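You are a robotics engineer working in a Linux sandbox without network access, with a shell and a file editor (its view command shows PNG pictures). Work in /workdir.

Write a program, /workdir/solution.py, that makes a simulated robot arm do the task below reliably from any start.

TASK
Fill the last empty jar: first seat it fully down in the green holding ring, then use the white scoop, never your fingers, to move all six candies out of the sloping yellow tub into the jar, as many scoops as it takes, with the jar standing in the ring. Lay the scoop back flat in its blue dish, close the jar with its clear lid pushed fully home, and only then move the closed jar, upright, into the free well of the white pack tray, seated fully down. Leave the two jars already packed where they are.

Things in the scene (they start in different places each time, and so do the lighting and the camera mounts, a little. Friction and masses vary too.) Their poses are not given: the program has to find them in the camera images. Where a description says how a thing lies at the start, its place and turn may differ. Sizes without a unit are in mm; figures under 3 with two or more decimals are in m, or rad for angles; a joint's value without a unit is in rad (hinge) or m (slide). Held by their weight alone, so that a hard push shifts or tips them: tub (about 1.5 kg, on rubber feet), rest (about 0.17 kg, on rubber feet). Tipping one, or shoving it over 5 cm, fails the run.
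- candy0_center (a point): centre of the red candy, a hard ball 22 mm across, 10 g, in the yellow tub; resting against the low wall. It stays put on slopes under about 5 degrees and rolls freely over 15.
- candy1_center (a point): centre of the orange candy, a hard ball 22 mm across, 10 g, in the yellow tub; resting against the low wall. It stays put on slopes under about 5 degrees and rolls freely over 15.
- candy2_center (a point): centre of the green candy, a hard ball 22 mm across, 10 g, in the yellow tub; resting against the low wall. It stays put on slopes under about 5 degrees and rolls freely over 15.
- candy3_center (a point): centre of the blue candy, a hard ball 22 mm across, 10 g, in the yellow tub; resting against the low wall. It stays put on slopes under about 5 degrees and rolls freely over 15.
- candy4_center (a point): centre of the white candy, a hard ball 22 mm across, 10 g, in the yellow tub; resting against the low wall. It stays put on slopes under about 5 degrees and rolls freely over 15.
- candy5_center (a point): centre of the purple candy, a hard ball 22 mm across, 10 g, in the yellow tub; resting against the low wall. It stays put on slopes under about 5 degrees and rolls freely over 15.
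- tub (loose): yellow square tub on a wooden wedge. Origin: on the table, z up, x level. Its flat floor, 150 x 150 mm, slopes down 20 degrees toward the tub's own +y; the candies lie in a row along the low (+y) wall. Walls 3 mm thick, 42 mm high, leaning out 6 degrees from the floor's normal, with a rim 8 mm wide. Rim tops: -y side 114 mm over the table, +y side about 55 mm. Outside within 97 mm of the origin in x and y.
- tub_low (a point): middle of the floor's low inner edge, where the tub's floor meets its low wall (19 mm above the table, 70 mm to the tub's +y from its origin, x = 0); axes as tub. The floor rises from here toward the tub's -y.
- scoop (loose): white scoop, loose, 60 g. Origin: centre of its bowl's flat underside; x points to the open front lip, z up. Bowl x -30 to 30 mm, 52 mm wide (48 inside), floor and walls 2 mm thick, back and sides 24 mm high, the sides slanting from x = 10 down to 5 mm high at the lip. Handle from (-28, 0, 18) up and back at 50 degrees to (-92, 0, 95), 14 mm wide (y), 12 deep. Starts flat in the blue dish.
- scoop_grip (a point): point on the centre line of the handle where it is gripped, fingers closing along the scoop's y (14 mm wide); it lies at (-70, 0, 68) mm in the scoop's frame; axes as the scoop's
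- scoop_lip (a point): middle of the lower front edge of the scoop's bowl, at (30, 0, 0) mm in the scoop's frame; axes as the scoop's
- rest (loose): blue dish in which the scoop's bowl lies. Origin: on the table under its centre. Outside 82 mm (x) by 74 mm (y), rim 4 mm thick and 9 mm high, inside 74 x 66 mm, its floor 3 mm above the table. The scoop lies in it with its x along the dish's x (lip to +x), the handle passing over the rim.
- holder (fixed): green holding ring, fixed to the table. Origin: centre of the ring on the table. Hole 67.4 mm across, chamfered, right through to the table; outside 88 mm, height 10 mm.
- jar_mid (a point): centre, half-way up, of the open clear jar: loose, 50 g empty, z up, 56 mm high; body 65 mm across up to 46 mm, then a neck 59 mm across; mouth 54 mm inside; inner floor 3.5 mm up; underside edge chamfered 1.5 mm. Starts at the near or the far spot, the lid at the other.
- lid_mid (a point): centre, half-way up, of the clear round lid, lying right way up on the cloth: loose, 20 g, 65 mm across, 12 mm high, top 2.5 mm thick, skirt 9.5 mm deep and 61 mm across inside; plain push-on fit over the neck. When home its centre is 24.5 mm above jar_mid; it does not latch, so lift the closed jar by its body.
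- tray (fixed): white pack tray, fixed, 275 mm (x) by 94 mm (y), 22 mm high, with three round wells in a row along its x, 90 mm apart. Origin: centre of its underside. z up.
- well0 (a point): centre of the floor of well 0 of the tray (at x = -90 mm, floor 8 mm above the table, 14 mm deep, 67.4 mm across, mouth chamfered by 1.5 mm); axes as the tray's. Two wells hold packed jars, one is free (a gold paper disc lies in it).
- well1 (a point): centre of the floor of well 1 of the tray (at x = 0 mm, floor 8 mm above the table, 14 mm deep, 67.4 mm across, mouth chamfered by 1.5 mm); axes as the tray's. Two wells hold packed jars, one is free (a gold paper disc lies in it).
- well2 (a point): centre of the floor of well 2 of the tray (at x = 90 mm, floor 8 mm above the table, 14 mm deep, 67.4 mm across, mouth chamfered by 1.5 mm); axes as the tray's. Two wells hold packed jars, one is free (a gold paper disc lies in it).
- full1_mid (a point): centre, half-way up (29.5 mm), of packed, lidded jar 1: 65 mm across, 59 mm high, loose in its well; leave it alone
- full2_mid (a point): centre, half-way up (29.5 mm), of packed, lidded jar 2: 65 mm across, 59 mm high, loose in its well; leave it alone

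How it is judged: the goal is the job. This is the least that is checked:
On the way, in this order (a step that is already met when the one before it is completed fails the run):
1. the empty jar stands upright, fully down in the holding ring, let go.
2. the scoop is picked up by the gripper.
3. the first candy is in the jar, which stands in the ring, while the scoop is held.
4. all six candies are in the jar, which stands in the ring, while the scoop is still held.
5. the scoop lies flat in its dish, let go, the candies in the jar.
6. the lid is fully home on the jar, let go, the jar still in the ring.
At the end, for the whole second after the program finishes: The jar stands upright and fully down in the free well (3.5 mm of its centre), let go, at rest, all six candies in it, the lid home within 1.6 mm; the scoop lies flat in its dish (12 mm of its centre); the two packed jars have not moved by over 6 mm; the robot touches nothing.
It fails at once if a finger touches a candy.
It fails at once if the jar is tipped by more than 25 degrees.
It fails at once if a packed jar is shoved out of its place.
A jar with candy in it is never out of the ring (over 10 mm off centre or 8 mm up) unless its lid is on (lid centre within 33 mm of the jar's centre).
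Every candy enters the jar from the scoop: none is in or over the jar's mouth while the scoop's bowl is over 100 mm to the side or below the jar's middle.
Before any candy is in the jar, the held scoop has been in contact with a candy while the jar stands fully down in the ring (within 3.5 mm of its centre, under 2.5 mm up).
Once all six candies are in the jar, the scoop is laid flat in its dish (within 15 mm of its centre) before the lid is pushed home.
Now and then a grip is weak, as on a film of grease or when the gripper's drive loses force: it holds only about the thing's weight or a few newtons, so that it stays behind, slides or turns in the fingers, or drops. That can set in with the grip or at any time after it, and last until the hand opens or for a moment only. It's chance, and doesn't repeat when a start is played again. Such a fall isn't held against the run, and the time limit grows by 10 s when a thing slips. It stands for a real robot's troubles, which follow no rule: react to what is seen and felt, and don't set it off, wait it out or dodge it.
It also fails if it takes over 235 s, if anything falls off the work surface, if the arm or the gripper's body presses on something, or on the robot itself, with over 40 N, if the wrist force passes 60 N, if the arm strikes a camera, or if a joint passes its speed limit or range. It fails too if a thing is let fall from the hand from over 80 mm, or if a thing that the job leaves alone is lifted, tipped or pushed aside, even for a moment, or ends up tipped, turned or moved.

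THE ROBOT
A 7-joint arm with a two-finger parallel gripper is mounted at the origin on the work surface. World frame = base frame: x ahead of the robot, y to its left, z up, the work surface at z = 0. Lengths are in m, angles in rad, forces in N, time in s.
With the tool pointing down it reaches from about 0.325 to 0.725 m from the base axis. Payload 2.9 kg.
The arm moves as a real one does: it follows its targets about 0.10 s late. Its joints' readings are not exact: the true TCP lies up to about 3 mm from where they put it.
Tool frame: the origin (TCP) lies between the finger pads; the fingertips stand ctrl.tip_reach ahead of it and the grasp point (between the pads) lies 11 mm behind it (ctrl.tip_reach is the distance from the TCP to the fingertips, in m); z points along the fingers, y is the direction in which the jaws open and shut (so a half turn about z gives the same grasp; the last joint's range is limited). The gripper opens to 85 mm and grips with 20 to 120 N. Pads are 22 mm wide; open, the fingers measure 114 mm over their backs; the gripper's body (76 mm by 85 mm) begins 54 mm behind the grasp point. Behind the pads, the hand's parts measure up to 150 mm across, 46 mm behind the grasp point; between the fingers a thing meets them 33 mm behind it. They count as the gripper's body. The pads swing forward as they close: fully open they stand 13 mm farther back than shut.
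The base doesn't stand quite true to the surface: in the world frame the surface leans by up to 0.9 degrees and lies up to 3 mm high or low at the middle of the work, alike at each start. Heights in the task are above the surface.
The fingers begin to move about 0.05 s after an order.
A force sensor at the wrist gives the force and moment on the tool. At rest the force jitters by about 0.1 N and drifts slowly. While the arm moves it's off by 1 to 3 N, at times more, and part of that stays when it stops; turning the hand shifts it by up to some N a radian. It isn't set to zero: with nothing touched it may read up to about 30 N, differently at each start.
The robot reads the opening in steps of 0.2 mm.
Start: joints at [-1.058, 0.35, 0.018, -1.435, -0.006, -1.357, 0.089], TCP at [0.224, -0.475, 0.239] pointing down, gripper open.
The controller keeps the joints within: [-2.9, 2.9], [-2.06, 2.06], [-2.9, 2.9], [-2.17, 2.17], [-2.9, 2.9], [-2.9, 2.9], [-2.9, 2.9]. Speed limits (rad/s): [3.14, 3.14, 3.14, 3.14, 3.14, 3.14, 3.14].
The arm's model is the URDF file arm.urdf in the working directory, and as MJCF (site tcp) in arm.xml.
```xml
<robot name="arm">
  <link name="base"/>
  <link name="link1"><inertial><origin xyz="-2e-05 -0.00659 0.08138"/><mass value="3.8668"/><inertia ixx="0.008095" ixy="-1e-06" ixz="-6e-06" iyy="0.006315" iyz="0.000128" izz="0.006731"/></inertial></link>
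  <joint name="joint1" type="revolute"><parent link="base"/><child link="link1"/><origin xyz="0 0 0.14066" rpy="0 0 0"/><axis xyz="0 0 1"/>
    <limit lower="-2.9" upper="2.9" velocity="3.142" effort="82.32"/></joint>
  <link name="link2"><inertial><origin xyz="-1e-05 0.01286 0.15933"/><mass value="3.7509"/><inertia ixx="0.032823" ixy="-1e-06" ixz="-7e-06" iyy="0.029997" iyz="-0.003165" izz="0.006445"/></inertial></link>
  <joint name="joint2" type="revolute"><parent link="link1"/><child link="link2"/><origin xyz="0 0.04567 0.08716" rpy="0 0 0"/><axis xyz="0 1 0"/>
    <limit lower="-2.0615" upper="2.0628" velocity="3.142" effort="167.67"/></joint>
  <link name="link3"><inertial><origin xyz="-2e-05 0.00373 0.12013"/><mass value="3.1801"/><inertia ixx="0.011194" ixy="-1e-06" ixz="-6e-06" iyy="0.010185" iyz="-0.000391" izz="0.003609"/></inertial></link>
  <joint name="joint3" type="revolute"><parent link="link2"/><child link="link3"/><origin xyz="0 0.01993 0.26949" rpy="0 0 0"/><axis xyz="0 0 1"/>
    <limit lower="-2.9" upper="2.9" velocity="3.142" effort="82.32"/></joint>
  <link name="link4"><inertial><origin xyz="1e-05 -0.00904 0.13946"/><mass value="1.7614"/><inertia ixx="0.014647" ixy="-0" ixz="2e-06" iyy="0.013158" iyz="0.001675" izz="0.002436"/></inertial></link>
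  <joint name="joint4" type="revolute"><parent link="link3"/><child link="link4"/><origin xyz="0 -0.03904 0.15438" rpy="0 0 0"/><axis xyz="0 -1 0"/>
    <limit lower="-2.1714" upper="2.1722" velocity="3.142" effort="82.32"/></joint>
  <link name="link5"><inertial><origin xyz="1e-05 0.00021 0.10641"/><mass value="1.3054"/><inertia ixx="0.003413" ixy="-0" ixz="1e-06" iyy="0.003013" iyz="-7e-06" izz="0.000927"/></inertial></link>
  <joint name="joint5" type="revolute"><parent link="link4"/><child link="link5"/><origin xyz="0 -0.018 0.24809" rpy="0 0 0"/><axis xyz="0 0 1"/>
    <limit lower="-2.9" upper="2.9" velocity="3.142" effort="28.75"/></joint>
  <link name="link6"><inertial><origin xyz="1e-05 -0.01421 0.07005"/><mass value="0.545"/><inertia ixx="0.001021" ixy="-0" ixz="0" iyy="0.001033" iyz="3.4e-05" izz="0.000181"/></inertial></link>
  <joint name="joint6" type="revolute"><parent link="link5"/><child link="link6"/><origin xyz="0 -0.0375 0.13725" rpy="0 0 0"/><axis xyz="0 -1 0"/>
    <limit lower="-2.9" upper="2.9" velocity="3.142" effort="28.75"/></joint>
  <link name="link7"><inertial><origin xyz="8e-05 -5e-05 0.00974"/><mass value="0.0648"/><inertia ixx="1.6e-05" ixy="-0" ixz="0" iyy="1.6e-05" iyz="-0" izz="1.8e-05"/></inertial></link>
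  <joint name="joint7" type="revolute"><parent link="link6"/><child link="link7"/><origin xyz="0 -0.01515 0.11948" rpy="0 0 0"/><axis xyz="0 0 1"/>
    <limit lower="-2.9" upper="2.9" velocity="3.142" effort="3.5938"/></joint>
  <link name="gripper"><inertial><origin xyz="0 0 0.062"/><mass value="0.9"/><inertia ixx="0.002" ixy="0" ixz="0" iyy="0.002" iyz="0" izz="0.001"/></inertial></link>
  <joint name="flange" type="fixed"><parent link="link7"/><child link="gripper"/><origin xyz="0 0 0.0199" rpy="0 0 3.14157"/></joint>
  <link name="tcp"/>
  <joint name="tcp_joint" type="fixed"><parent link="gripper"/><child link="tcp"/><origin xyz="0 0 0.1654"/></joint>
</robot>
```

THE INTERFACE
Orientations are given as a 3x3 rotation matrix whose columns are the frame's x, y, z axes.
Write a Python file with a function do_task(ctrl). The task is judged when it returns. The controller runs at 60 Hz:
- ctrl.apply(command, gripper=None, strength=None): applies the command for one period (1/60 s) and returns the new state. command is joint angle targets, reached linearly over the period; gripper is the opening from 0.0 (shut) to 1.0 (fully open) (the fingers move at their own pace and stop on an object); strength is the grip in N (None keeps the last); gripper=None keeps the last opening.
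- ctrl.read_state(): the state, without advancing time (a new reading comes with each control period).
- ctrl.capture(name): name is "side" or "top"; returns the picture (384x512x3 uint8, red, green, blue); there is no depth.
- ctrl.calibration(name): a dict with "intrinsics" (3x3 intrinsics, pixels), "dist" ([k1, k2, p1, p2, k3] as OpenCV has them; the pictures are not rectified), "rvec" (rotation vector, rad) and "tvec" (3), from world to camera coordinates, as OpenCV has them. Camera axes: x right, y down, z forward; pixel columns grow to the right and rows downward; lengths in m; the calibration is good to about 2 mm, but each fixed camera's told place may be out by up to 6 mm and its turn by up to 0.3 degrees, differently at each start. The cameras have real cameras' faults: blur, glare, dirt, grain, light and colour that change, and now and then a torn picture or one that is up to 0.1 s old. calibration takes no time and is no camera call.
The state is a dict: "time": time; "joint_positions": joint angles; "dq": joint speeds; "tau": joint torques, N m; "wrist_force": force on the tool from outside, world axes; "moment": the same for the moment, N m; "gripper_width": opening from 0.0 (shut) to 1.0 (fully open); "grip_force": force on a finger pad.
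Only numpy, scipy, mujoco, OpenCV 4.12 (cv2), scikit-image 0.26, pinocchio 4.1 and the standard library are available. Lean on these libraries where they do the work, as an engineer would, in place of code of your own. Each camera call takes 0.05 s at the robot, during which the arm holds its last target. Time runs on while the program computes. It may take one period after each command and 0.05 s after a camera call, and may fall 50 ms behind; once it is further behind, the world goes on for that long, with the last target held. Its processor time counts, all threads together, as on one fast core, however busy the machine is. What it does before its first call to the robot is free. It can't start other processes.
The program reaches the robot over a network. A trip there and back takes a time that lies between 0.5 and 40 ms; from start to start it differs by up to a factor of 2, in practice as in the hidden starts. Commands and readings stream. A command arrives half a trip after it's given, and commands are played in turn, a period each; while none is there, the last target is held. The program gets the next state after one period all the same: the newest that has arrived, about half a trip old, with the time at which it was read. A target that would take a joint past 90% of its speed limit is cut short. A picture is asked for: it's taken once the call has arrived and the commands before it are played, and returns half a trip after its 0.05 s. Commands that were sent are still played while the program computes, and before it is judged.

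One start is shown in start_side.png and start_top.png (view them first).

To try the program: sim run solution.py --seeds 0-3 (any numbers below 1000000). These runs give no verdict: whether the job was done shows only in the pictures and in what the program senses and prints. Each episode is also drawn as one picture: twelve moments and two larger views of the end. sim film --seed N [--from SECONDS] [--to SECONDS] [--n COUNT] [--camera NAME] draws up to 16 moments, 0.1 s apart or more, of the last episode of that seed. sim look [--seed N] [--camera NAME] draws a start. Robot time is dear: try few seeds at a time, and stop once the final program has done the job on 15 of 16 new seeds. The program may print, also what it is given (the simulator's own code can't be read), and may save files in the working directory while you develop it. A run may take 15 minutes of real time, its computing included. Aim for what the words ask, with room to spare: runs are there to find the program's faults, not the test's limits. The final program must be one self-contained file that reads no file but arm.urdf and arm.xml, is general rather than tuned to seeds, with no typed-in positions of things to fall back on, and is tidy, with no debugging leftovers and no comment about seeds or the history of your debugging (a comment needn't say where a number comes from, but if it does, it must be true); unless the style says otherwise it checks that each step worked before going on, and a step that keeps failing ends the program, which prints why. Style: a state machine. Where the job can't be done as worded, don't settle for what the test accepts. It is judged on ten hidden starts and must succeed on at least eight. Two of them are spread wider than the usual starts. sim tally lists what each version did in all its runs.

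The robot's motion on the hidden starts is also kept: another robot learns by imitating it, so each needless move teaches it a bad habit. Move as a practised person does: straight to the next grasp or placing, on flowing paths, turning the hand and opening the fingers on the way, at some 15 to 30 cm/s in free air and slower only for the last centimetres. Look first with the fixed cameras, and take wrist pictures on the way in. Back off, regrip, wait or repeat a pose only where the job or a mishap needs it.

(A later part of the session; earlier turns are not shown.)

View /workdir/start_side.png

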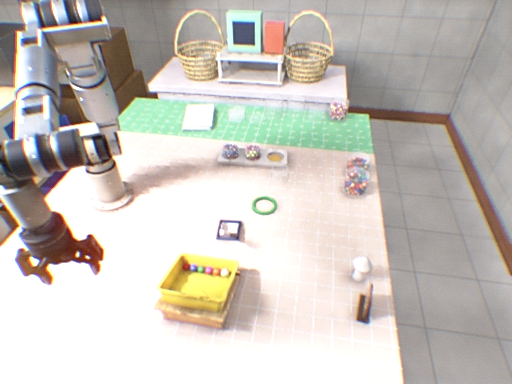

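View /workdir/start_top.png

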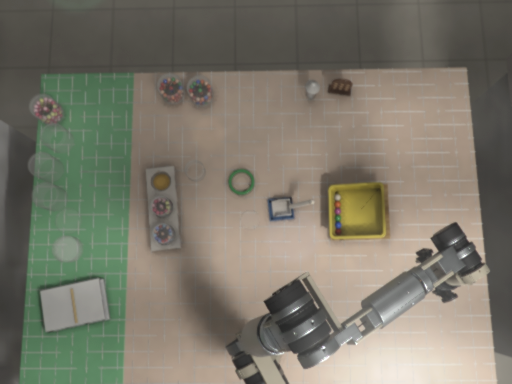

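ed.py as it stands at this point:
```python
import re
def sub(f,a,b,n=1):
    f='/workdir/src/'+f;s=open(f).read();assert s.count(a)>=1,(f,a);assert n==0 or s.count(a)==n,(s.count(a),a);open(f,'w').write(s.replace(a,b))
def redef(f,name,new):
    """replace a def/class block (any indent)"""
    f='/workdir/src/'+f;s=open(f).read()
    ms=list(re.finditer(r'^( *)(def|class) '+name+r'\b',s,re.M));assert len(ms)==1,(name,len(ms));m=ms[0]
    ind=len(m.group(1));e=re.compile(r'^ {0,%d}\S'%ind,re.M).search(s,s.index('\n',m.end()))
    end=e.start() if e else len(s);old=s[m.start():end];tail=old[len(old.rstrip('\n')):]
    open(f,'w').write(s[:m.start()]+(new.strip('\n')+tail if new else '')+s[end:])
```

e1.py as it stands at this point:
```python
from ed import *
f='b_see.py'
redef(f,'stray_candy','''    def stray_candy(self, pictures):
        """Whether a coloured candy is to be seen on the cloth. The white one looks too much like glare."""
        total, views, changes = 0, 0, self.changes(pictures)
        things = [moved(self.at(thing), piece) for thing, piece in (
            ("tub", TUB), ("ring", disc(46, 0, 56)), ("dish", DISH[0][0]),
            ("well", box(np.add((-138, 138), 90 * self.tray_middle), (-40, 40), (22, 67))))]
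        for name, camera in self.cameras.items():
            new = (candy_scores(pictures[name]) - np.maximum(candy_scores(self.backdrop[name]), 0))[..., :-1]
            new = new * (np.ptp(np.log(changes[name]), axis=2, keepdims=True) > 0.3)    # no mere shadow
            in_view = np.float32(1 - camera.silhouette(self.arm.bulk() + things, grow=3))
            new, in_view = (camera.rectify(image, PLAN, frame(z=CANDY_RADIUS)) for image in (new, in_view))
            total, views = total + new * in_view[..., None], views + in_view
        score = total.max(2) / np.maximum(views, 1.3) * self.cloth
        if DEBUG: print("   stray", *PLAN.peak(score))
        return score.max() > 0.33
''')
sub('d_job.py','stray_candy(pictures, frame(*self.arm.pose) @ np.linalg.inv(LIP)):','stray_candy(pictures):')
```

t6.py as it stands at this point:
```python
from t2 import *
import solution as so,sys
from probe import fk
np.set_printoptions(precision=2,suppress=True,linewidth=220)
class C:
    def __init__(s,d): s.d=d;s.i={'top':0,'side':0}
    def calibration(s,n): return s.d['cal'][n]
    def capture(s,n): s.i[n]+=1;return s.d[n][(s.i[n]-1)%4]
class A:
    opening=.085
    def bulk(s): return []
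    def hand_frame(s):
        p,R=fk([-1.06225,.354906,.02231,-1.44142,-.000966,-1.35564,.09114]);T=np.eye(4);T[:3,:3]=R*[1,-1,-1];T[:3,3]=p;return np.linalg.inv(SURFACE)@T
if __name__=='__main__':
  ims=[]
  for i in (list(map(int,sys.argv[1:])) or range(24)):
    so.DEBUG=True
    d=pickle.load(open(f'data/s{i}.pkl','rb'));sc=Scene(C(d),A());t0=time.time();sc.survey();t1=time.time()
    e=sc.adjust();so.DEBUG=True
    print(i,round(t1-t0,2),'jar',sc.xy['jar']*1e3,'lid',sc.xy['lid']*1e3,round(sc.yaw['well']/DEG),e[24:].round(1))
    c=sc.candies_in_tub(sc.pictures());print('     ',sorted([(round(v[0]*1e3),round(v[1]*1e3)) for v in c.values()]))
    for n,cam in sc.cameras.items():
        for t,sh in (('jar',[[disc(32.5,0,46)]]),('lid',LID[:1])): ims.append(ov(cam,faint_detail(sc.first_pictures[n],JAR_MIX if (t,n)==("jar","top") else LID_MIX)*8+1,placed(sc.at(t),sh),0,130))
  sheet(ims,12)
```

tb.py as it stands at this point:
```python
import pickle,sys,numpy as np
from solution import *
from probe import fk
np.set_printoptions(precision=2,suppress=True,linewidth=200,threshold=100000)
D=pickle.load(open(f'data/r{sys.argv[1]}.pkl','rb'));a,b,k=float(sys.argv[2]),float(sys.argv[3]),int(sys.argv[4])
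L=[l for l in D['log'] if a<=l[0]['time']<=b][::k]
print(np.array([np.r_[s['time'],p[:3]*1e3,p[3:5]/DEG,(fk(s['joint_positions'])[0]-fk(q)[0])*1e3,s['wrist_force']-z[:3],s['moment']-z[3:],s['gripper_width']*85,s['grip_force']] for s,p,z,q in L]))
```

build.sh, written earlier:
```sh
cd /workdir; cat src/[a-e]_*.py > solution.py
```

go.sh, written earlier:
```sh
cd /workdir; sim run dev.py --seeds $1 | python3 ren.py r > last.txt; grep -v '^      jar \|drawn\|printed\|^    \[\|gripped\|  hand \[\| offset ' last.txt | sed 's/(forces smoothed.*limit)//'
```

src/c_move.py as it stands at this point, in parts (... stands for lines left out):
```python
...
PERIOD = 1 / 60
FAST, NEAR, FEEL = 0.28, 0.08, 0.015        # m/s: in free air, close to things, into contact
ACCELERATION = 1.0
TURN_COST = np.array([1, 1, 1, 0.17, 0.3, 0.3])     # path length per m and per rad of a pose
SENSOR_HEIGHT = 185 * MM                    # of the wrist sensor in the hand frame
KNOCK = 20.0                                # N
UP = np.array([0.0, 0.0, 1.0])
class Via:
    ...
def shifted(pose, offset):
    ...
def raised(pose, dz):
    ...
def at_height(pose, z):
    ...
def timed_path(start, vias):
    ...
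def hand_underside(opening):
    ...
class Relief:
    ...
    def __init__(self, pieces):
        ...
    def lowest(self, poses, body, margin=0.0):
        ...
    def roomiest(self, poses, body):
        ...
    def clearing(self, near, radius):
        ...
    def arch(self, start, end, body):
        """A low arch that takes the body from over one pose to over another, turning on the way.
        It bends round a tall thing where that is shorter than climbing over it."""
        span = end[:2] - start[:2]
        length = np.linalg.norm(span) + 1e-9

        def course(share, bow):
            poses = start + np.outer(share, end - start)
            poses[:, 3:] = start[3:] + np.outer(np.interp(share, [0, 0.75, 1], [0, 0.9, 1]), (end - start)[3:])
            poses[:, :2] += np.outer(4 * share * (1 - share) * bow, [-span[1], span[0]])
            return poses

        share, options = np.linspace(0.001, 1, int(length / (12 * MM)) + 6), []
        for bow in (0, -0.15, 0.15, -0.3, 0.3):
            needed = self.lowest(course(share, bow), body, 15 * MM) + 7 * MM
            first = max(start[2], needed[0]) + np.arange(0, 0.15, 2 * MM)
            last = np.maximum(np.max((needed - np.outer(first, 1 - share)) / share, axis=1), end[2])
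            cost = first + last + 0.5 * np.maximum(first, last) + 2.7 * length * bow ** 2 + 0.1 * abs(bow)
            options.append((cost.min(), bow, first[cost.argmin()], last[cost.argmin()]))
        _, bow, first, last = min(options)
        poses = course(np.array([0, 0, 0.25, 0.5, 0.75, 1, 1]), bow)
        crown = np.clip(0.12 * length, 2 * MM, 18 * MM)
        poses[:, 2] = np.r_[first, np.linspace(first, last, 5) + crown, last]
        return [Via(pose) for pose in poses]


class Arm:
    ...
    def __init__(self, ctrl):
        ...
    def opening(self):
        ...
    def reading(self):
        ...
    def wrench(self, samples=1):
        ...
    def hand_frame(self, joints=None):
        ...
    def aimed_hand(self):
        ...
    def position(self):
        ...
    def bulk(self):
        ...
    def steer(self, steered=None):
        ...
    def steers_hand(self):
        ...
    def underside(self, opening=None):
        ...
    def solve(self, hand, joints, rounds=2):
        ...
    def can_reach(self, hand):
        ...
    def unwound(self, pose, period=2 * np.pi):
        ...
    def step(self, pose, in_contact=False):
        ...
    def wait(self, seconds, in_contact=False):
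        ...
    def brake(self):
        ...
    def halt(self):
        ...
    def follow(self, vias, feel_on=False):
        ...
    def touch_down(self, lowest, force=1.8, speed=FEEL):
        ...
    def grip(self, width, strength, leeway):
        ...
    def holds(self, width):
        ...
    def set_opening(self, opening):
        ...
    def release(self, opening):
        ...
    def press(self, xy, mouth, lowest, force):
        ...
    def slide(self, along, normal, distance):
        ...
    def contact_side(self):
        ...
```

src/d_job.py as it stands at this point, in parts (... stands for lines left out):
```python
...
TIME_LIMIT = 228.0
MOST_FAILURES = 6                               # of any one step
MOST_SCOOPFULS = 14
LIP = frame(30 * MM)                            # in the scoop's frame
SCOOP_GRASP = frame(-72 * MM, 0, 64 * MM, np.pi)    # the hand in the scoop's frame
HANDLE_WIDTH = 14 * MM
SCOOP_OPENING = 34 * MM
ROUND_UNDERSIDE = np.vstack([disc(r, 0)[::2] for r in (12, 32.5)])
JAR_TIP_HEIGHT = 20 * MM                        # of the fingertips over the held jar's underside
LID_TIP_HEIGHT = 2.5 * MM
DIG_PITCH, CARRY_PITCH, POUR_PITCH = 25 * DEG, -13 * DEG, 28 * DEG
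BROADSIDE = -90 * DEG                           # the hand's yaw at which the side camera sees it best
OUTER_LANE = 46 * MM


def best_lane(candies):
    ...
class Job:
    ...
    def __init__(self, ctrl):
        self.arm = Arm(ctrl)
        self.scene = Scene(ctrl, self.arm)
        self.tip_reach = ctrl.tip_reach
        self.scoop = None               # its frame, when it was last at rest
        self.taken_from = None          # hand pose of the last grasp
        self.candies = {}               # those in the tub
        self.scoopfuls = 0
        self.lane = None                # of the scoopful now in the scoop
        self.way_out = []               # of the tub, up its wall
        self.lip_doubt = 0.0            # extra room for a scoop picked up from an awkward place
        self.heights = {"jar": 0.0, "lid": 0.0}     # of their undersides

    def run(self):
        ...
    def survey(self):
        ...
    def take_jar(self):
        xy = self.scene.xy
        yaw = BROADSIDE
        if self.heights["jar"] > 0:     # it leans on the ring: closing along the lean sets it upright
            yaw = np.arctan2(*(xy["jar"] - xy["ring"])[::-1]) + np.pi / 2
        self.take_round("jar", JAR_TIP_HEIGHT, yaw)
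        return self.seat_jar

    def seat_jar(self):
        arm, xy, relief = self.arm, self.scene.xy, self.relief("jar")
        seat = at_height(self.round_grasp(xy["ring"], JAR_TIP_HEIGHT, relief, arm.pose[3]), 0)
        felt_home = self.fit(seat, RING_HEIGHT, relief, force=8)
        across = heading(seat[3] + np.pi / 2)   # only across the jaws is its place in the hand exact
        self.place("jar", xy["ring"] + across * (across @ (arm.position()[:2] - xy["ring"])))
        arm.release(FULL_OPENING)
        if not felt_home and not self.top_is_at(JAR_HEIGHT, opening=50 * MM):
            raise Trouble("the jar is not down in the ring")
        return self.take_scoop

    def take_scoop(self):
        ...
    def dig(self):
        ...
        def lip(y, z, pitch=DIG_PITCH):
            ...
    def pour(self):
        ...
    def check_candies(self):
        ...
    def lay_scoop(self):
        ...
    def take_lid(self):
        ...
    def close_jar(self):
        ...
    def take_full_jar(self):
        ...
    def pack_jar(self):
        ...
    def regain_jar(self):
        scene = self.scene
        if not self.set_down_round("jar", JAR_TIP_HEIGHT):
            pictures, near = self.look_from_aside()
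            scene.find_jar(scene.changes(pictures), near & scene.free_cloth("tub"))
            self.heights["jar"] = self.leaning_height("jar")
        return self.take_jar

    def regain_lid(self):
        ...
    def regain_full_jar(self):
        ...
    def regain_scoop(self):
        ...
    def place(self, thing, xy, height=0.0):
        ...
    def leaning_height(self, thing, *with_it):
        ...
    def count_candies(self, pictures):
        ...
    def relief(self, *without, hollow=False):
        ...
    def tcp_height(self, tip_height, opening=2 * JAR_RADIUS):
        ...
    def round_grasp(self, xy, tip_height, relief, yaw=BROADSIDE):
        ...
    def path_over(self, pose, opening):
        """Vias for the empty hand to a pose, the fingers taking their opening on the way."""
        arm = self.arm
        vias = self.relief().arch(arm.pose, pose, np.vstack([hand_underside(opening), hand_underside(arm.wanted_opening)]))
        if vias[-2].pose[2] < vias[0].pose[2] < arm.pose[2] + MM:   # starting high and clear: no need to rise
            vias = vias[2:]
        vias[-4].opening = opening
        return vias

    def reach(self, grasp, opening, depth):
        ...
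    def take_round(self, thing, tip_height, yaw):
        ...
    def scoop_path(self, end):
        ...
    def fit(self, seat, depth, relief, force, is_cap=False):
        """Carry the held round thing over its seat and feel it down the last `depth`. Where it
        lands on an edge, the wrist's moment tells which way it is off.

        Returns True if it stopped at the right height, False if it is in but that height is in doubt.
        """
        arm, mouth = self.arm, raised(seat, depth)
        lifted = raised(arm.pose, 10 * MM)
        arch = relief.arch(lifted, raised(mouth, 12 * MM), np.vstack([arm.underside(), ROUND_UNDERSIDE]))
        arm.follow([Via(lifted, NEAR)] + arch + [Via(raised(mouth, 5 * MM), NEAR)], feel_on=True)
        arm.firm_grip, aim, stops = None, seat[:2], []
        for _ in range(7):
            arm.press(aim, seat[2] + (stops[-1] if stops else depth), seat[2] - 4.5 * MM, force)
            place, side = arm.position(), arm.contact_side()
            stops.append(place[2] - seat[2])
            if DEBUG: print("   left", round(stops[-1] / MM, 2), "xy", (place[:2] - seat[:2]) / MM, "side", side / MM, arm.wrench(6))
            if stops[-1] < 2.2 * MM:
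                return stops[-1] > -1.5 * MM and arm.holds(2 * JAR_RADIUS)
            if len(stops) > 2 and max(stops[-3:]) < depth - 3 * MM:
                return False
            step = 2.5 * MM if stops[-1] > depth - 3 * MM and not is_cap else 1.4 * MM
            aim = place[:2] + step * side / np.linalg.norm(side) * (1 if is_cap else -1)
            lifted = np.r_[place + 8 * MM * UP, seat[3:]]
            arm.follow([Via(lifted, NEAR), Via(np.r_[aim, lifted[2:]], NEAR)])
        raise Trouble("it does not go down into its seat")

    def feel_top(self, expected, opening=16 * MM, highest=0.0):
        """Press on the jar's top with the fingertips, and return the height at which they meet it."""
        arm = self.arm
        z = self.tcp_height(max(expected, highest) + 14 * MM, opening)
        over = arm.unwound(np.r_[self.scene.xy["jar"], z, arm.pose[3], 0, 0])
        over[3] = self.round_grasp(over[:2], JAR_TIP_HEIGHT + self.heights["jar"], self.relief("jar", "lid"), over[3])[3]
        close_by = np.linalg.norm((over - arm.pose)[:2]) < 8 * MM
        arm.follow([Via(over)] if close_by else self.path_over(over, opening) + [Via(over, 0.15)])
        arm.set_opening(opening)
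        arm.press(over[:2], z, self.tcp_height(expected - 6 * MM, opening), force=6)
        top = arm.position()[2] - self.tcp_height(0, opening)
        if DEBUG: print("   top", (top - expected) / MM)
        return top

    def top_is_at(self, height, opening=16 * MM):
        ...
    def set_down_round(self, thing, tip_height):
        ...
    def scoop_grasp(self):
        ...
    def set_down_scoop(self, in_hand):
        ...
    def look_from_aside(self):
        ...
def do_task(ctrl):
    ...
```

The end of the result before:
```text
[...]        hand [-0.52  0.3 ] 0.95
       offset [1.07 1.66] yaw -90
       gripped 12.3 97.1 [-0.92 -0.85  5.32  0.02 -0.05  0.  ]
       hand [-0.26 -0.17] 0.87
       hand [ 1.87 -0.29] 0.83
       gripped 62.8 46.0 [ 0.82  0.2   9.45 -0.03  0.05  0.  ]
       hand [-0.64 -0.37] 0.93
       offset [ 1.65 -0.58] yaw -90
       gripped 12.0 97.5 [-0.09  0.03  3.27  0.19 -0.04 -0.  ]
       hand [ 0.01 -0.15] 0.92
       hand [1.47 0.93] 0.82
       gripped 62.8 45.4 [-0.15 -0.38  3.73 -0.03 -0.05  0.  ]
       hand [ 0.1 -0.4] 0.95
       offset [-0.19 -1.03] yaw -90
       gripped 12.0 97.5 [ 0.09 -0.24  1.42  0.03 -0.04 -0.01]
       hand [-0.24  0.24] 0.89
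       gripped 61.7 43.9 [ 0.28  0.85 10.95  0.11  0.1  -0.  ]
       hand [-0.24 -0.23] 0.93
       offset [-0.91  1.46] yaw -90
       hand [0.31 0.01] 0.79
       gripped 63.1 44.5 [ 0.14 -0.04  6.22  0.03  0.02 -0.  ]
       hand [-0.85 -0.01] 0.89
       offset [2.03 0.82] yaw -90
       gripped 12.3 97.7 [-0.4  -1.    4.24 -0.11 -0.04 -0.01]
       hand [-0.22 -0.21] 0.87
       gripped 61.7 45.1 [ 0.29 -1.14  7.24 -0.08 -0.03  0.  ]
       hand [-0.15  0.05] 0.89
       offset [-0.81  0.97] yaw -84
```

```bash
cd /workdir && export OMP_NUM_THREADS=1 OPENBLAS_NUM_THREADS=1 && python3 - <<'E'
import pickle,numpy as np
np.set_printoptions(precision=1,suppress=True,linewidth=200)
D=pickle.load(open('data/r40.pkl','rb'))
L=[l for l in D['log'] if 15.2<=l[0]['time']<=16.6][::5]
print(L[0][3]*57.3)
for s,p,z,q in L: print(round(s['time'],2),(q-L[0][3])*1e3,(s['joint_positions']-q)*1e3,s['wrist_force']-z[:3])
E
cat > e1.py <<'E'
from ed import *
f='c_move.py'
sub(f,'        return [Via(pose) for pose in poses]','        return [Via(pose) for pose in poses] + [Via(end, 0.18)]')
sub(f,'takes the body from over one pose to over another','takes the body from one pose to another')
f='d_job.py'
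sub(f,'vias[-2].pose[2] < vias[0]','vias[-3].pose[2] < vias[0]')
sub(f,'vias[-4].opening','vias[-5].opening')
sub(f,'self.path_over(over, opening) + [Via(over, 0.15)])','self.path_over(over, opening))')
sub(f,'''        arch = relief.arch(lifted, raised(mouth, 12 * MM), np.vstack([arm.underside(), ROUND_UNDERSIDE]))
        arm.follow([Via(lifted, NEAR)] + arch + [Via(raised(mouth, 5 * MM), NEAR)], feel_on=True)
''','''        ways_in = [shifted(mouth, MM * np.r_[aside * heading(turn * DEG), 12])     # the handle may hang over it
                   for aside in (0, 8, 16, 24) for turn in range(0, 360, 30)]
        arch = relief.arch(lifted, relief.roomiest(ways_in, ROUND_UNDERSIDE),
                           np.vstack([arm.underside(), ROUND_UNDERSIDE]))
        arm.follow([Via(lifted, NEAR)] + arch + [Via(raised(mouth, z * MM), NEAR) for z in (9, 5)], feel_on=True)
''')
sub(f,'''        self.take_round("jar", JAR_TIP_HEIGHT, yaw)
''','''        relief = self.relief("jar")
        at_ring = self.round_grasp(xy["ring"], JAR_TIP_HEIGHT, relief)
        cramped = relief.lowest([at_ring], hand_underside(FULL_OPENING))[0] > at_ring[2]
        self.jar_tip_height = HIGH_TIP_HEIGHT if cramped else JAR_TIP_HEIGHT
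        self.take_round("jar", self.jar_tip_height, yaw)
''')
sub(f,'seat = at_height(self.round_grasp(xy["ring"], JAR_TIP_HEIGHT,','seat = at_height(self.round_grasp(xy["ring"], self.jar_tip_height,')
sub(f,'if not self.set_down_round("jar", JAR_TIP_HEIGHT):','if not self.set_down_round("jar", self.jar_tip_height):')
sub(f,'LID_TIP_HEIGHT = 2.5 * MM','HIGH_TIP_HEIGHT = 36 * MM                       # the same where the hand has to stay above the handle\nLID_TIP_HEIGHT = 2.5 * MM')
sub(f,'''        self.candies = {}               #''','''        self.jar_tip_height = JAR_TIP_HEIGHT
        self.candies = {}               #''')
E
python3 e1.py && sh build.sh
```

```text
[ -7.7  47.   -0.2 -63.  -26.3 -62.   75.8]
15.21 [0. 0. 0. 0. 0. 0. 0.] [-0.1 -1.4 -0.4  2.7  1.  -3.2 -1.9] [-0.4  0.1  0.2]
15.29 [-0.1  0.9  0.2 -1.8 -0.8  2.4  1.4] [ 0.1 -1.4 -0.6  2.5  1.  -3.2 -1.8] [-0.  -0.3 -0.3]
15.38 [-0.2  1.8  0.3 -3.5 -1.5  4.8  2.7] [ 0.2 -1.4 -0.7  2.5  1.  -3.2 -1.8] [-0.2  0.1 -0.1]
15.46 [-0.3  2.8  0.4 -5.2 -2.2  7.1  4.1] [ 0.3 -1.4 -0.9  2.4  0.9 -3.2 -1.8] [-0.4  0.3  0.8]
15.54 [ 0.1  0.9  0.8 -4.9 -2.1  4.8  3.7] [-0.   0.8 -1.3  1.1 -0.5  1.4 -3.2] [-0.3 -0.   3.6]
15.62 [  4.1  -1.9   0.2 -12.4  -3.2   7.6   9.4] [-4.   3.6 -0.8  8.4  0.2 -1.3 -8.2] [-0.2 -0.2  4. ]
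15.71 [  8.8  -5.1  -0.4 -20.7  -4.4  10.5  15.9] [-6.4  6.5 -0.3 12.3  0.1 -3.8 -2.9] [-0.9  0.3  8.2]
15.79 [ 13.5  -8.7  -0.8 -28.8  -5.5  12.6  22.3] [-6.5  9.6  0.2 13.9 -0.5 -3.1 -4.3] [-0.7  1.4 10.8]
15.88 [ 18.3 -12.4  -1.2 -36.7  -6.7  14.6  28.6] [-6.4 10.6  0.6 14.1 -0.8 -2.8 -5.7] [-0.7  0.5 10. ]
15.96 [ 23.1 -16.   -1.5 -44.5  -7.9  16.5  35. ] [-6.4 11.3  0.9 13.5 -0.2 -2.6 -5. ] [-0.9 -0.1  8.2]
16.04 [ 27.8 -19.4  -1.8 -52.3  -9.2  18.5  41.5] [-6.2 11.8  1.2 12.9  0.4 -2.7 -2.9] [-0.3  0.   6.7]
16.12 [ 32.4 -22.5  -2.  -59.9 -10.6  20.7  47.9] [-6.1 12.1  1.5 12.1  0.7 -2.9 -0.3] [-0.2  0.2  5.8]
16.21 [ 35.5 -24.9  -1.9 -65.3 -11.7  22.1  52.6] [-4.7 11.6  0.7  9.9 -0.6 -1.1  1.2] [ 0.1 -1.1  6.5]
16.29 [ 31.3 -17.1  -1.1 -62.1 -13.2  27.5  51.8] [ 2.4  1.1 -1.2  1.  -2.  -1.1 -1.1] [ 0.9 -2.4  6. ]
16.38 [ 29.8 -18.6   0.1 -60.4 -11.7  24.6  49. ] [ 4.7  2.  -2.5 -2.6 -5.2  4.5  0.9] [ 1.3 -2.2  6.2]
16.46 [ 18.4 -15.9   6.9 -42.9   7.3   9.5  27.2] [ 14.8  -0.7  -9.  -20.2 -23.6  20.3  22.5] [1.  0.3 4.1]
16.54 [ -4.7  -6.   19.6  -4.2  47.7 -22.  -16.7] [ 33.3 -10.1 -18.  -50.1 -52.3  42.3  51.4] [ 0.9 -2.2 -0.5]
```

```bash
cd /workdir && export OMP_NUM_THREADS=1 OPENBLAS_NUM_THREADS=1 && cat > t17.py <<'E'
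from t6 import *
from multiprocessing import Pool
st=pickle.load(open('data/r40.pkl','rb'))['shots'][0][1]
C.read_state=lambda s:st;C.tip_reach=.008
def f(i):
    d=pickle.load(open(f'data/s{i}.pkl','rb'));j=Job(C(d));j.survey();xy=j.scene.xy;o=[]
    def room(name,p,rel,body):
        m=[k for k in (0,2.5,5,7.5,10) if p[2]-rel.lowest([p],body,k*MM)[0]>0]
        if len(m)<4:o.append((name,m[-1] if m else round(1e3*(p[2]-rel.lowest([p],body)[0]))))
    H=hand_underside(FULL_OPENING)
    r=j.relief('jar');room('jar',j.round_grasp(xy['jar'],.02,r),r,H);room('ring',j.round_grasp(xy['ring'],.02,r),r,H);room('ringjar',np.r_[xy['ring'],.022,0,0,0],r,ROUND_UNDERSIDE)
    j.place('jar',xy['ring'])
    g,u=j.scoop_grasp();r=j.relief('scoop',hollow=True);room('scoop',pose_of(g),r,hand_underside(SCOOP_OPENING))
    if not u or g[2,2]<.99:o.append(('sg',u,g[2,2]))
    r=j.relief('lid');room('lid',j.round_grasp(xy['lid'],.0025,r),r,H)
    r=j.relief('jar','lid');room('well',j.round_grasp(xy['well'],.028,r,j.scene.yaw['well']),r,H)
    return i,o
with Pool(4) as p:
    for r in p.map(f,range(72)):
        if r[1]:print(*r)
E
python3 t17.py
```

```text
3 [('ring', -15), ('ringjar', 2.5)]
31 [('ring', -15), ('ringjar', 5)]
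40 [('ring', -15), ('ringjar', -80)]
```

```bash
cd /workdir && sed -i "s/| offset '/| offset \\\\|  dish 0\\\\|  lid \\\\[\\\\|check_candies\\\\| s  pour\\\\| s  dig\\\\|grasp \\\\[-72'/" go.sh && cat go.sh && sh go.sh 40,31,39,65
```

```text
cd /workdir; sim run dev.py --seeds $1 | python3 ren.py r > last.txt; grep -v '^      jar \|drawn\|printed\|^    \[\|gripped\|  hand \[\| offset \|  dish 0\|  lid \[\|check_candies\| s  pour\| s  dig\|grasp \[-72' last.txt | sed 's/(forces smoothed.*limit)//'
seed 40: ran (61.83 s, 1.18 s of it while the program computed)
  peaks : {'wrist_N': 16.05, 'joint_speed': 0.7}
      0.0 s  survey
      0.6 s  take_jar
      5.2 s  seat_jar
       left 5.57 xy [0.39 0.22] side [-11.68  22.83] [-0.19 -1.77  8.34 -0.19  0.14  0.01]
       left 0.83 xy [ 0.67 -0.13] side [18.71 -4.47] [-1.65  1.03 15.38  0.19  0.09 -0.04]
     11.1 s  take_scoop
       lane 46 stop -1.2 floor -1.4 [ 0.47 -1.77  0.26 -0.47 -0.15 -0.  ]
       candies {3: [-36.0, -8.0], 5: [-14.0, -9.0], 0: [-57.0, -8.0], 2: [8.0, -9.0]}
       lane -1 stop -1.3 floor -0.0 [ 0.72 -1.86 -0.12 -0.43 -0.13 -0.03]
       candies {3: [-39.0, -7.0], 0: [-60.0, -7.0]}
       lane -46 stop -1.1 floor 0.0 [ 0.5  -1.87 -0.01 -0.53 -0.18 -0.03]
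       candies {}
       stray [ 0.2  -0.58] 0.0
     36.6 s  lay_scoop
       laid [-0.51 -0.45  1.15]
     39.6 s  take_lid
     42.0 s  close_jar
       left 1.06 xy [0.18 0.33] side [6.45 1.91] [-2.33  0.48 12.79  0.14  0.37 -0.01]
     46.1 s  take_full_jar
     47.3 s  pack_jar
       left 11.67 xy [ 2.1  -2.11] side [28.9   1.56] [-2.48 -1.84  8.22 -0.37  0.28 -0.06]
       left 0.48 xy [-0.75 -2.21] side [-0.09 -0.13] [-0.84 -0.82 13.38 -0.17  0.18 -0.  ]
    Done: the jar is filled, closed and packed.
    AUDIT
       top -0.13993294528329148
seed 31: ran (68.37 s, 1.73 s of it while the program computed)
  peaks : {'wrist_N': 12.96, 'joint_speed': 0.36}
      0.0 s  survey
      3.5 s  take_jar
      7.7 s  seat_jar
       left 5.14 xy [0.41 0.92] side [-13.24 -30.27] [ 0.2   0.09  6.82 -0.18  0.04 -0.  ]
       left 0.91 xy [0.42 1.64] side [10.77 -6.72] [-0.75  0.66 11.6   0.08  0.04 -0.  ]
     13.4 s  take_scoop
       lane 46 stop -1.3 floor -0.2 [ 0.04 -2.07  0.69 -0.55 -0.01 -0.01]
       candies {1: [-62.0, -12.0], 3: [-14.0, -10.0], 0: [7.0, -10.0], 4: [-35.0, -9.0]}
       lane 0 stop -1.2 floor 0.4 [-0.07 -1.99  1.26 -0.55 -0.01 -0.  ]
       candies {1: [-62.0, -12.0], 4: [-39.0, -10.0]}
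       lane -46 stop -1.0 floor 0.3 [ 0.21 -1.91  1.54 -0.54 -0.04  0.01]
       candies {}
       stray [0.2  0.27] 0.07906041
     39.4 s  lay_scoop
       laid [-0.08 -0.48 -0.23]
     42.5 s  take_lid
     44.8 s  close_jar
       left 0.94 xy [0.14 0.92] side [ 9.75 -3.83] [-1.16  0.63  9.42  0.09  0.12 -0.01]
     48.8 s  take_full_jar
     50.0 s  pack_jar
       left 14.08 xy [-0.58 -0.81] side [-16.32 -24.08] [ 0.01  1.34 13.97 -0.06  0.22 -0.01]
       left 13.98 xy [0.69 1.13] side [-28.54 -20.95] [ 0.18  1.11 10.7   0.01  0.26 -0.01]
       left 11.21 xy [2.52 1.46] side [-29.8  -22.03] [ 0.94  0.59 11.15 -0.12  0.14 -0.  ]
       left 0.37 xy [4.2  3.15] side [ 6.23 17.89] [-1.36 -0.48 11.02  0.1   0.21 -0.01]
    Done: the jar is filled, closed and packed.
    AUDIT
       top -0.17354763649760074
seed 39: ran (61.35 s, 1.27 s of it while the program computed)
  peaks : {'wrist_N': 16.65, 'joint_speed': 0.44}
      0.0 s  survey
      0.5 s  take_jar
      5.4 s  seat_jar
       slip 5.5083 (0.06282734192037472, 45.394111946225166, 0.00055) 0.06298559718969554 23.78753226788831
             the grip is slipping
      5.6 s  regain_jar
      6.1 s  take_jar
      6.8 s  seat_jar
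       slip 7.9083 (0.06266908665105386, 46.50866959942505, 0.00055) 0.0631438524590164 20.80964877444785
             the grip is slipping
      8.0 s  regain_jar
     10.2 s  take_jar
     10.9 s  seat_jar
       left 0.36 xy [ 1.05 -0.72] side [25.85 -5.15] [-8.01  1.87 11.68  0.32  1.36 -0.03]
     14.0 s  take_scoop
       lane 46 stop -5.0 floor -1.3 [-0.55 -2.12  6.58 -0.61  0.11 -0.03]
       candies {1: [7.0, -10.0], 3: [-16.0, -11.0], 0: [-38.0, -10.0], 4: [-59.0, -11.0]}
       lane -3 stop -4.6 floor 0.4 [-0.38 -2.18  3.89 -0.61  0.07 -0.03]
       candies {0: [-44.0, -11.0], 4: [-62.0, -12.0]}
       lane -46 stop -4.2 floor 0.3 [-0.78 -1.99  2.39 -0.57  0.14  0.  ]
       candies {}
       stray [0.32 0.21] 0.113123074
     39.1 s  lay_scoop
       laid [ 0.13 -0.43  0.93]
     42.1 s  take_lid
     44.5 s  close_jar
       left 0.89 xy [0.06 0.48] side [19.76 -2.65] [-1.29  0.57  7.35  0.1   0.1  -0.  ]
     48.0 s  take_full_jar
     49.2 s  pack_jar
       left 0.42 xy [-0.06  0.78] side [ 13.81 -22.53] [-3.91  0.52 13.84 -0.2   0.61 -0.01]
    Done: the jar is filled, closed and packed.
    AUDIT
       top -0.1324771727806845
seed 65: ran (74.8 s, 1.7 s of it while the program computed)
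  peaks : {'wrist_N': 47.75, 'joint_speed': 0.6}
      0.0 s  survey
      3.4 s  take_jar
      7.8 s  seat_jar
       left 0.62 xy [ 1.06 -0.45] side [-24.11  -1.88] [-1.02  0.81 12.85  0.18  0.51 -0.  ]
     11.8 s  take_scoop
       lane -46 stop -1.7 floor -1.2 [-0.11 -2.19  3.99 -0.59  0.17  0.05]
       candies {5: [-6.0, -13.0], 2: [60.0, -13.0], 3: [38.0, -12.0], 0: [16.0, -12.0]}
       lane 3 stop -1.4 floor 0.1 [-0.27 -2.18  4.27 -0.66  0.17  0.05]
       candies {3: [41.0, -12.0], 2: [61.0, -12.0]}
       lane 46 stop -1.7 floor -0.2 [-0.17 -2.11  3.98 -0.62  0.18  0.04]
       candies {}
       stray [ 0.46 -0.22] 0.1859104
     37.5 s  lay_scoop
       laid [ 0.1  -0.08  1.08]
     40.6 s  take_lid
     43.2 s  close_jar
       left 14.21 xy [7.11 3.44] side [-31.34  -1.86] [ 5.01  1.62 24.17  0.23 -0.27 -0.06]
       left 15.82 xy [5.63 1.84] side [2.19 0.3 ] [ 0.52 -1.49  5.77 -0.28 -0.11  0.01]
       left 15.75 xy [8.21 1.85] side [-2.81 -2.47] [-0.14  0.66 11.75  0.11  0.05 -0.  ]
       left 15.77 xy [8.49 1.23] side [-8.65  0.21] [ 0.15  0.43 10.36  0.09  0.05 -0.01]
       left 15.77 xy [7.19 1.89] side [-2.42 -0.95] [-1.51  0.6   9.79  0.11  0.3  -0.01]
       left 15.77 xy [7.8  1.09] side [-1.07 -1.11] [-0.23  0.41  9.75  0.07  0.04 -0.01]
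       left 15.79 xy [6.58 0.96] side [-5.31 -4.86] [-0.71  0.81  8.28  0.12  0.17 -0.01]
             it does not go down into its seat
     55.5 s  regain_lid
       top -0.12005003901956884
     57.8 s  take_full_jar
     60.3 s  pack_jar
       left 11.84 xy [ 0.66 -0.01] side [ 22.74 -15.69] [-4.53 -0.55  8.8  -0.25  0.74 -0.09]
       left 0.38 xy [-2.32  1.85] side [ 10.54 -10.12] [-1.1  -0.33  9.17 -0.16  0.13  0.  ]
    Done: the jar is filled, closed and packed.
    AUDIT
       top -0.15588499984045545
4 run
```

```bash
cd /workdir && export OMP_NUM_THREADS=1 OPENBLAS_NUM_THREADS=1; sed -n '/seed 65/,$p' last.txt | sed -n '/take_lid/,/close_jar/p'; python3 tb.py 65 42.2 48 6; sim film --seed 65 --from 42 --to 48 --n 16
```

```text
     40.6 s  take_lid
       gripped 61.7 44.2 [-0.23 -0.42  5.98  0.   -0.04 -0.01]
       hand [-0.11 -0.05] 0.92
       offset [-0.47  0.72] yaw -90
     43.2 s  close_jar
[[ 42.2  624.42 112.43  48.01 -90.     0.   -10.97  -7.49  10.53   0.93   0.2   -1.25   0.03  -0.07   0.01  84.98   0.  ]
 [ 42.3  625.86 113.91  35.5  -90.     0.    -3.78   3.53  13.21   1.11  -0.09  -0.05   0.04  -0.08  -0.    84.98   0.  ]
 [ 42.4  625.86 113.91  22.71 -90.     0.    -2.22   8.57  13.71  -2.08   0.94  -0.29   0.03   0.05   0.    84.98   0.  ]
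 [ 42.5  625.86 113.91  13.25 -90.     0.     1.88   4.68  12.7    0.93  -0.02   0.03  -0.02  -0.02   0.01  84.98   0.  ]
 [ 42.6  625.86 113.91   6.68 -90.     0.     2.28  -0.22   9.07   0.17  -0.25  -0.29  -0.02   0.02  -0.    84.98   0.  ]
 [ 42.7  625.86 113.91   4.16 -90.     0.     2.18  -4.83   4.33  -0.21  -1.79  -1.01  -0.09   0.01  -0.    84.98   0.  ]
 [ 42.8  625.86 113.91   4.04 -90.     0.     1.3   -2.88   1.09  -0.47  -0.32  -0.31   0.01   0.02  -0.    84.98   0.  ]
 [ 42.9  625.86 113.91   4.04 -90.     0.     0.98  -1.62   0.6   -0.59  -0.25   0.08  -0.     0.    -0.    72.8    0.  ]
 [ 43.   625.86 113.91   4.04 -90.     0.     1.04  -0.9    1.33   0.19  -0.23   1.54   0.03  -0.02   0.    61.72  43.43]
 [ 43.17 625.86 114.63   0.1  -90.     0.     0.64  -0.8    0.93  -0.13  -0.59   6.36  -0.04   0.03   0.    61.72  43.98]
 [ 43.27 625.86 114.63   2.41 -90.     0.     0.62  -0.83  -1.36   0.15  -0.57   5.11  -0.04  -0.02  -0.01  61.72  43.91]
 [ 43.38 625.86 114.63   9.47 -90.     0.     0.48  -0.91  -8.41   1.04  -0.56   3.6   -0.    -0.17  -0.    61.72  43.79]
 [ 43.48 625.86 114.63  23.06 -90.     0.    -4.36  -1.35 -20.67  -0.84  -0.97  -1.61   0.     0.03   0.    61.72  43.49]
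 [ 43.58 625.86 114.63  43.83 -90.     0.    -5.12  -1.21 -27.99  -0.81  -0.77   0.24   0.    -0.01   0.    61.56  43.5 ]
 [ 43.67 625.86 114.63  63.14 -90.     0.    -2.83  -0.78 -25.68   0.18   0.41   0.57  -0.01  -0.01  -0.01  61.56  43.51]
 [ 43.77 625.9  112.61  75.08 -90.     0.    -1.85   1.38 -17.89   0.31  -1.21   1.    -0.01  -0.    -0.    61.56  43.51]
 [ 43.88 626.13  99.61  79.29 -90.     0.    -2.01  14.15  -9.18   0.49  -0.46   0.55   0.01  -0.    -0.    61.56  43.51]
 [ 43.98 626.52  77.47  80.43 -90.     0.    -2.27  32.57  -3.9   -0.12   3.33  -0.86   0.2    0.04  -0.01  61.56  43.5 ]
 [ 44.08 627.    50.25  81.78 -90.     0.     1.37  34.98  -0.98   1.32  -0.45  -1.72  -0.06  -0.04  -0.    61.56  43.51]
 [ 44.17 627.49  22.51  83.15 -90.     0.     1.66  34.36  -0.86  -0.19  -1.52  -1.17  -0.04   0.     0.01  61.56  43.51]
 [ 44.27 627.92  -1.76  84.35 -90.     0.     2.23  29.66  -0.63  -1.41   0.32   0.05  -0.02  -0.     0.    61.56  43.51]
 [ 44.38 628.21 -17.8   83.67 -90.     0.     2.46  16.5    1.1    0.02   0.68   0.12   0.    -0.    -0.    61.56  43.5 ]
 [ 44.48 628.31 -23.57  75.89 -90.     0.     0.9   -0.59   9.63  -0.49  -2.73   0.43  -0.24   0.01   0.01  61.56  43.5 ]
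 [ 44.58 628.31 -23.57  66.64 -90.     0.     0.73  -4.79  15.2   -0.63  -0.58   0.2   -0.06   0.    -0.    61.56  43.5 ]
 [ 44.67 628.23 -23.63  61.65 -90.     0.     1.39   2.16   9.87   0.25   1.94  -1.39   0.09   0.    -0.    61.56  43.5 ]
 [ 44.77 627.85 -24.13  60.15 -90.     0.     1.06   7.16   4.49   0.43   2.25  -0.48   0.18   0.01   0.    61.56  43.49]
 [ 44.88 627.73 -24.55  59.5  -90.     0.     0.77   4.7    2.33   0.3   -0.4    0.27   0.    -0.     0.    61.56  43.5 ]
 [ 44.98 627.75 -24.99  59.07 -90.     0.     0.28   1.19   1.34  -0.13   0.48   0.56   0.02   0.     0.    61.56  43.5 ]
 [ 45.08 627.9  -24.57  58.61 -90.     0.    -0.08  -2.67   0.98  -0.04  -0.77  -0.38  -0.06  -0.     0.    61.56  43.5 ]
 [ 45.17 628.09 -24.07  58.38 -90.     0.    -0.2   -1.26   0.44   0.16  -0.18  -0.04   0.02  -0.02  -0.    61.56  43.5 ]
 [ 45.27 628.26 -23.58  58.16 -90.     0.    -0.39  -1.23   0.19   0.08  -0.09   0.05   0.02   0.01   0.01  61.56  43.5 ]
 [ 45.38 628.44 -23.08  57.93 -90.     0.    -0.63  -2.07   0.02   0.05   0.05   0.27   0.02   0.01   0.    61.56  43.5 ]
 [ 45.48 628.65 -22.58  57.71 -90.     0.    -0.86  -2.76  -0.09   0.53  -0.39   0.29  -0.    -0.    -0.    61.56  43.5 ]
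 [ 45.58 628.86 -22.19  57.27 -90.     0.    -1.1   -1.72  -0.04   0.02   0.12   0.37   0.02  -0.01   0.01  61.56  43.49]
 [ 45.67 629.07 -22.2   55.85 -90.     0.    -1.07  -0.88   0.8    0.01  -0.2    0.47   0.01  -0.01  -0.    63.14   3.11]
 [ 45.77 629.14 -22.47  54.35 -90.     0.    -0.78  -0.3    1.51  -0.35   0.96   6.21   0.18  -0.02  -0.    60.3   41.71]
 [ 45.88 629.15 -22.4   54.9  -90.     0.     7.06   1.81   5.39  12.64   3.89  20.08   0.3   -1.07  -0.04  46.84  11.34]
 [ 45.98 629.56 -22.29  55.58 -90.     0.     2.85   2.04   5.64 -12.51   5.26  48.26   0.83   2.65  -0.16  31.33  24.19]
 [ 46.08 631.05 -21.74  58.93 -90.     0.     0.33  -0.51   3.31 -10.58   3.39  35.81   0.36   1.93  -0.06  15.35  15.94]
 [ 46.17 633.72 -20.74  65.02 -90.     0.    -1.08  -1.34  -2.68  -1.3   -2.08  10.96  -0.35   0.14  -0.01   0.63   5.22]
 [ 46.27 634.65 -20.18  68.66 -90.     0.    -2.42  -1.88  -5.42  -0.64   0.87  -0.7    0.09   0.02  -0.01   0.     0.  ]
 [ 46.38 634.06 -20.15  68.46 -90.     0.    -0.4   -0.4   -2.34   0.14   0.38   0.49   0.04  -0.02  -0.     0.     0.  ]
 [ 46.48 634.09 -20.41  66.96 -90.     0.    -0.08   2.03  -0.69  -0.39   0.54   0.29   0.02  -0.     0.     0.     0.  ]
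 [ 46.58 634.09 -20.91  65.46 -90.     0.    -0.08   3.31   0.76  -0.23   0.06  -0.04   0.02   0.01   0.     0.     0.  ]
 [ 46.67 634.11 -21.41  64.59 -90.     0.    -0.12   3.54   1.51   0.15   0.02   0.1    0.01  -0.01   0.     0.     0.  ]
 [ 46.77 634.16 -21.91  64.37 -90.     0.    -0.06   2.81   0.98   0.24   0.14  -0.02   0.    -0.01   0.     0.     0.  ]
 [ 46.88 634.1  -22.05  63.22 -90.     0.     0.22   0.98   1.66  -0.33   0.45   0.19   0.     0.    -0.01   0.     0.  ]
 [ 46.98 633.91 -21.57  62.93 -90.     0.     0.8   -2.13   1.21   0.3   -0.17  -0.25  -0.01  -0.     0.     0.     0.  ]
 [ 47.08 633.57 -21.07  62.7  -90.     0.     1.6   -1.75   1.26  -0.03  -0.26  -0.05  -0.02   0.     0.     0.     0.  ]
 [ 47.17 633.08 -20.57  62.48 -90.     0.     2.5   -1.34   1.43   0.32   0.31   0.64   0.01  -0.02   0.     0.     0.  ]
 [ 47.27 632.66 -20.07  62.25 -90.     0.     1.7   -1.78   0.43  -0.13  -0.46  -0.19   0.01   0.01   0.     0.     0.  ]
 [ 47.38 632.63 -19.91  62.1  -90.     0.     1.32  -1.86   0.25   0.33  -1.3    4.18  -0.23  -0.07   0.01   0.     2.09]
 [ 47.48 632.63 -19.91  62.07 -90.     0.     1.3   -1.84   0.27   0.56  -1.52   5.67  -0.28  -0.12   0.     0.     3.02]
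 [ 47.58 632.69 -19.99  62.45 -90.     0.     1.24  -1.75  -0.13   0.52  -1.61   5.83  -0.28  -0.11   0.01   0.     3.08]
 [ 47.67 633.23 -20.74  65.83 -90.     0.     0.67  -1.03  -3.5    0.62  -1.59   5.74  -0.29  -0.11  -0.     0.     3.07]
 [ 47.77 634.32 -21.6   69.99 -90.     0.    -1.35   0.08  -7.63   1.28  -0.14   3.5   -0.07  -0.21   0.     0.     2.05]
 [ 47.88 635.32 -21.54  70.32 -90.     0.    -4.6   -0.06  -6.77  -0.51  -0.06  -0.5   -0.03   0.02  -0.     0.     0.  ]
 [ 47.98 635.82 -21.57  68.82 -90.     0.    -2.94   0.2   -2.98   0.38   0.1   -0.23   0.    -0.01   0.     0.     0.  ]]
picture: /workdir/pics/part_1_65.png
```

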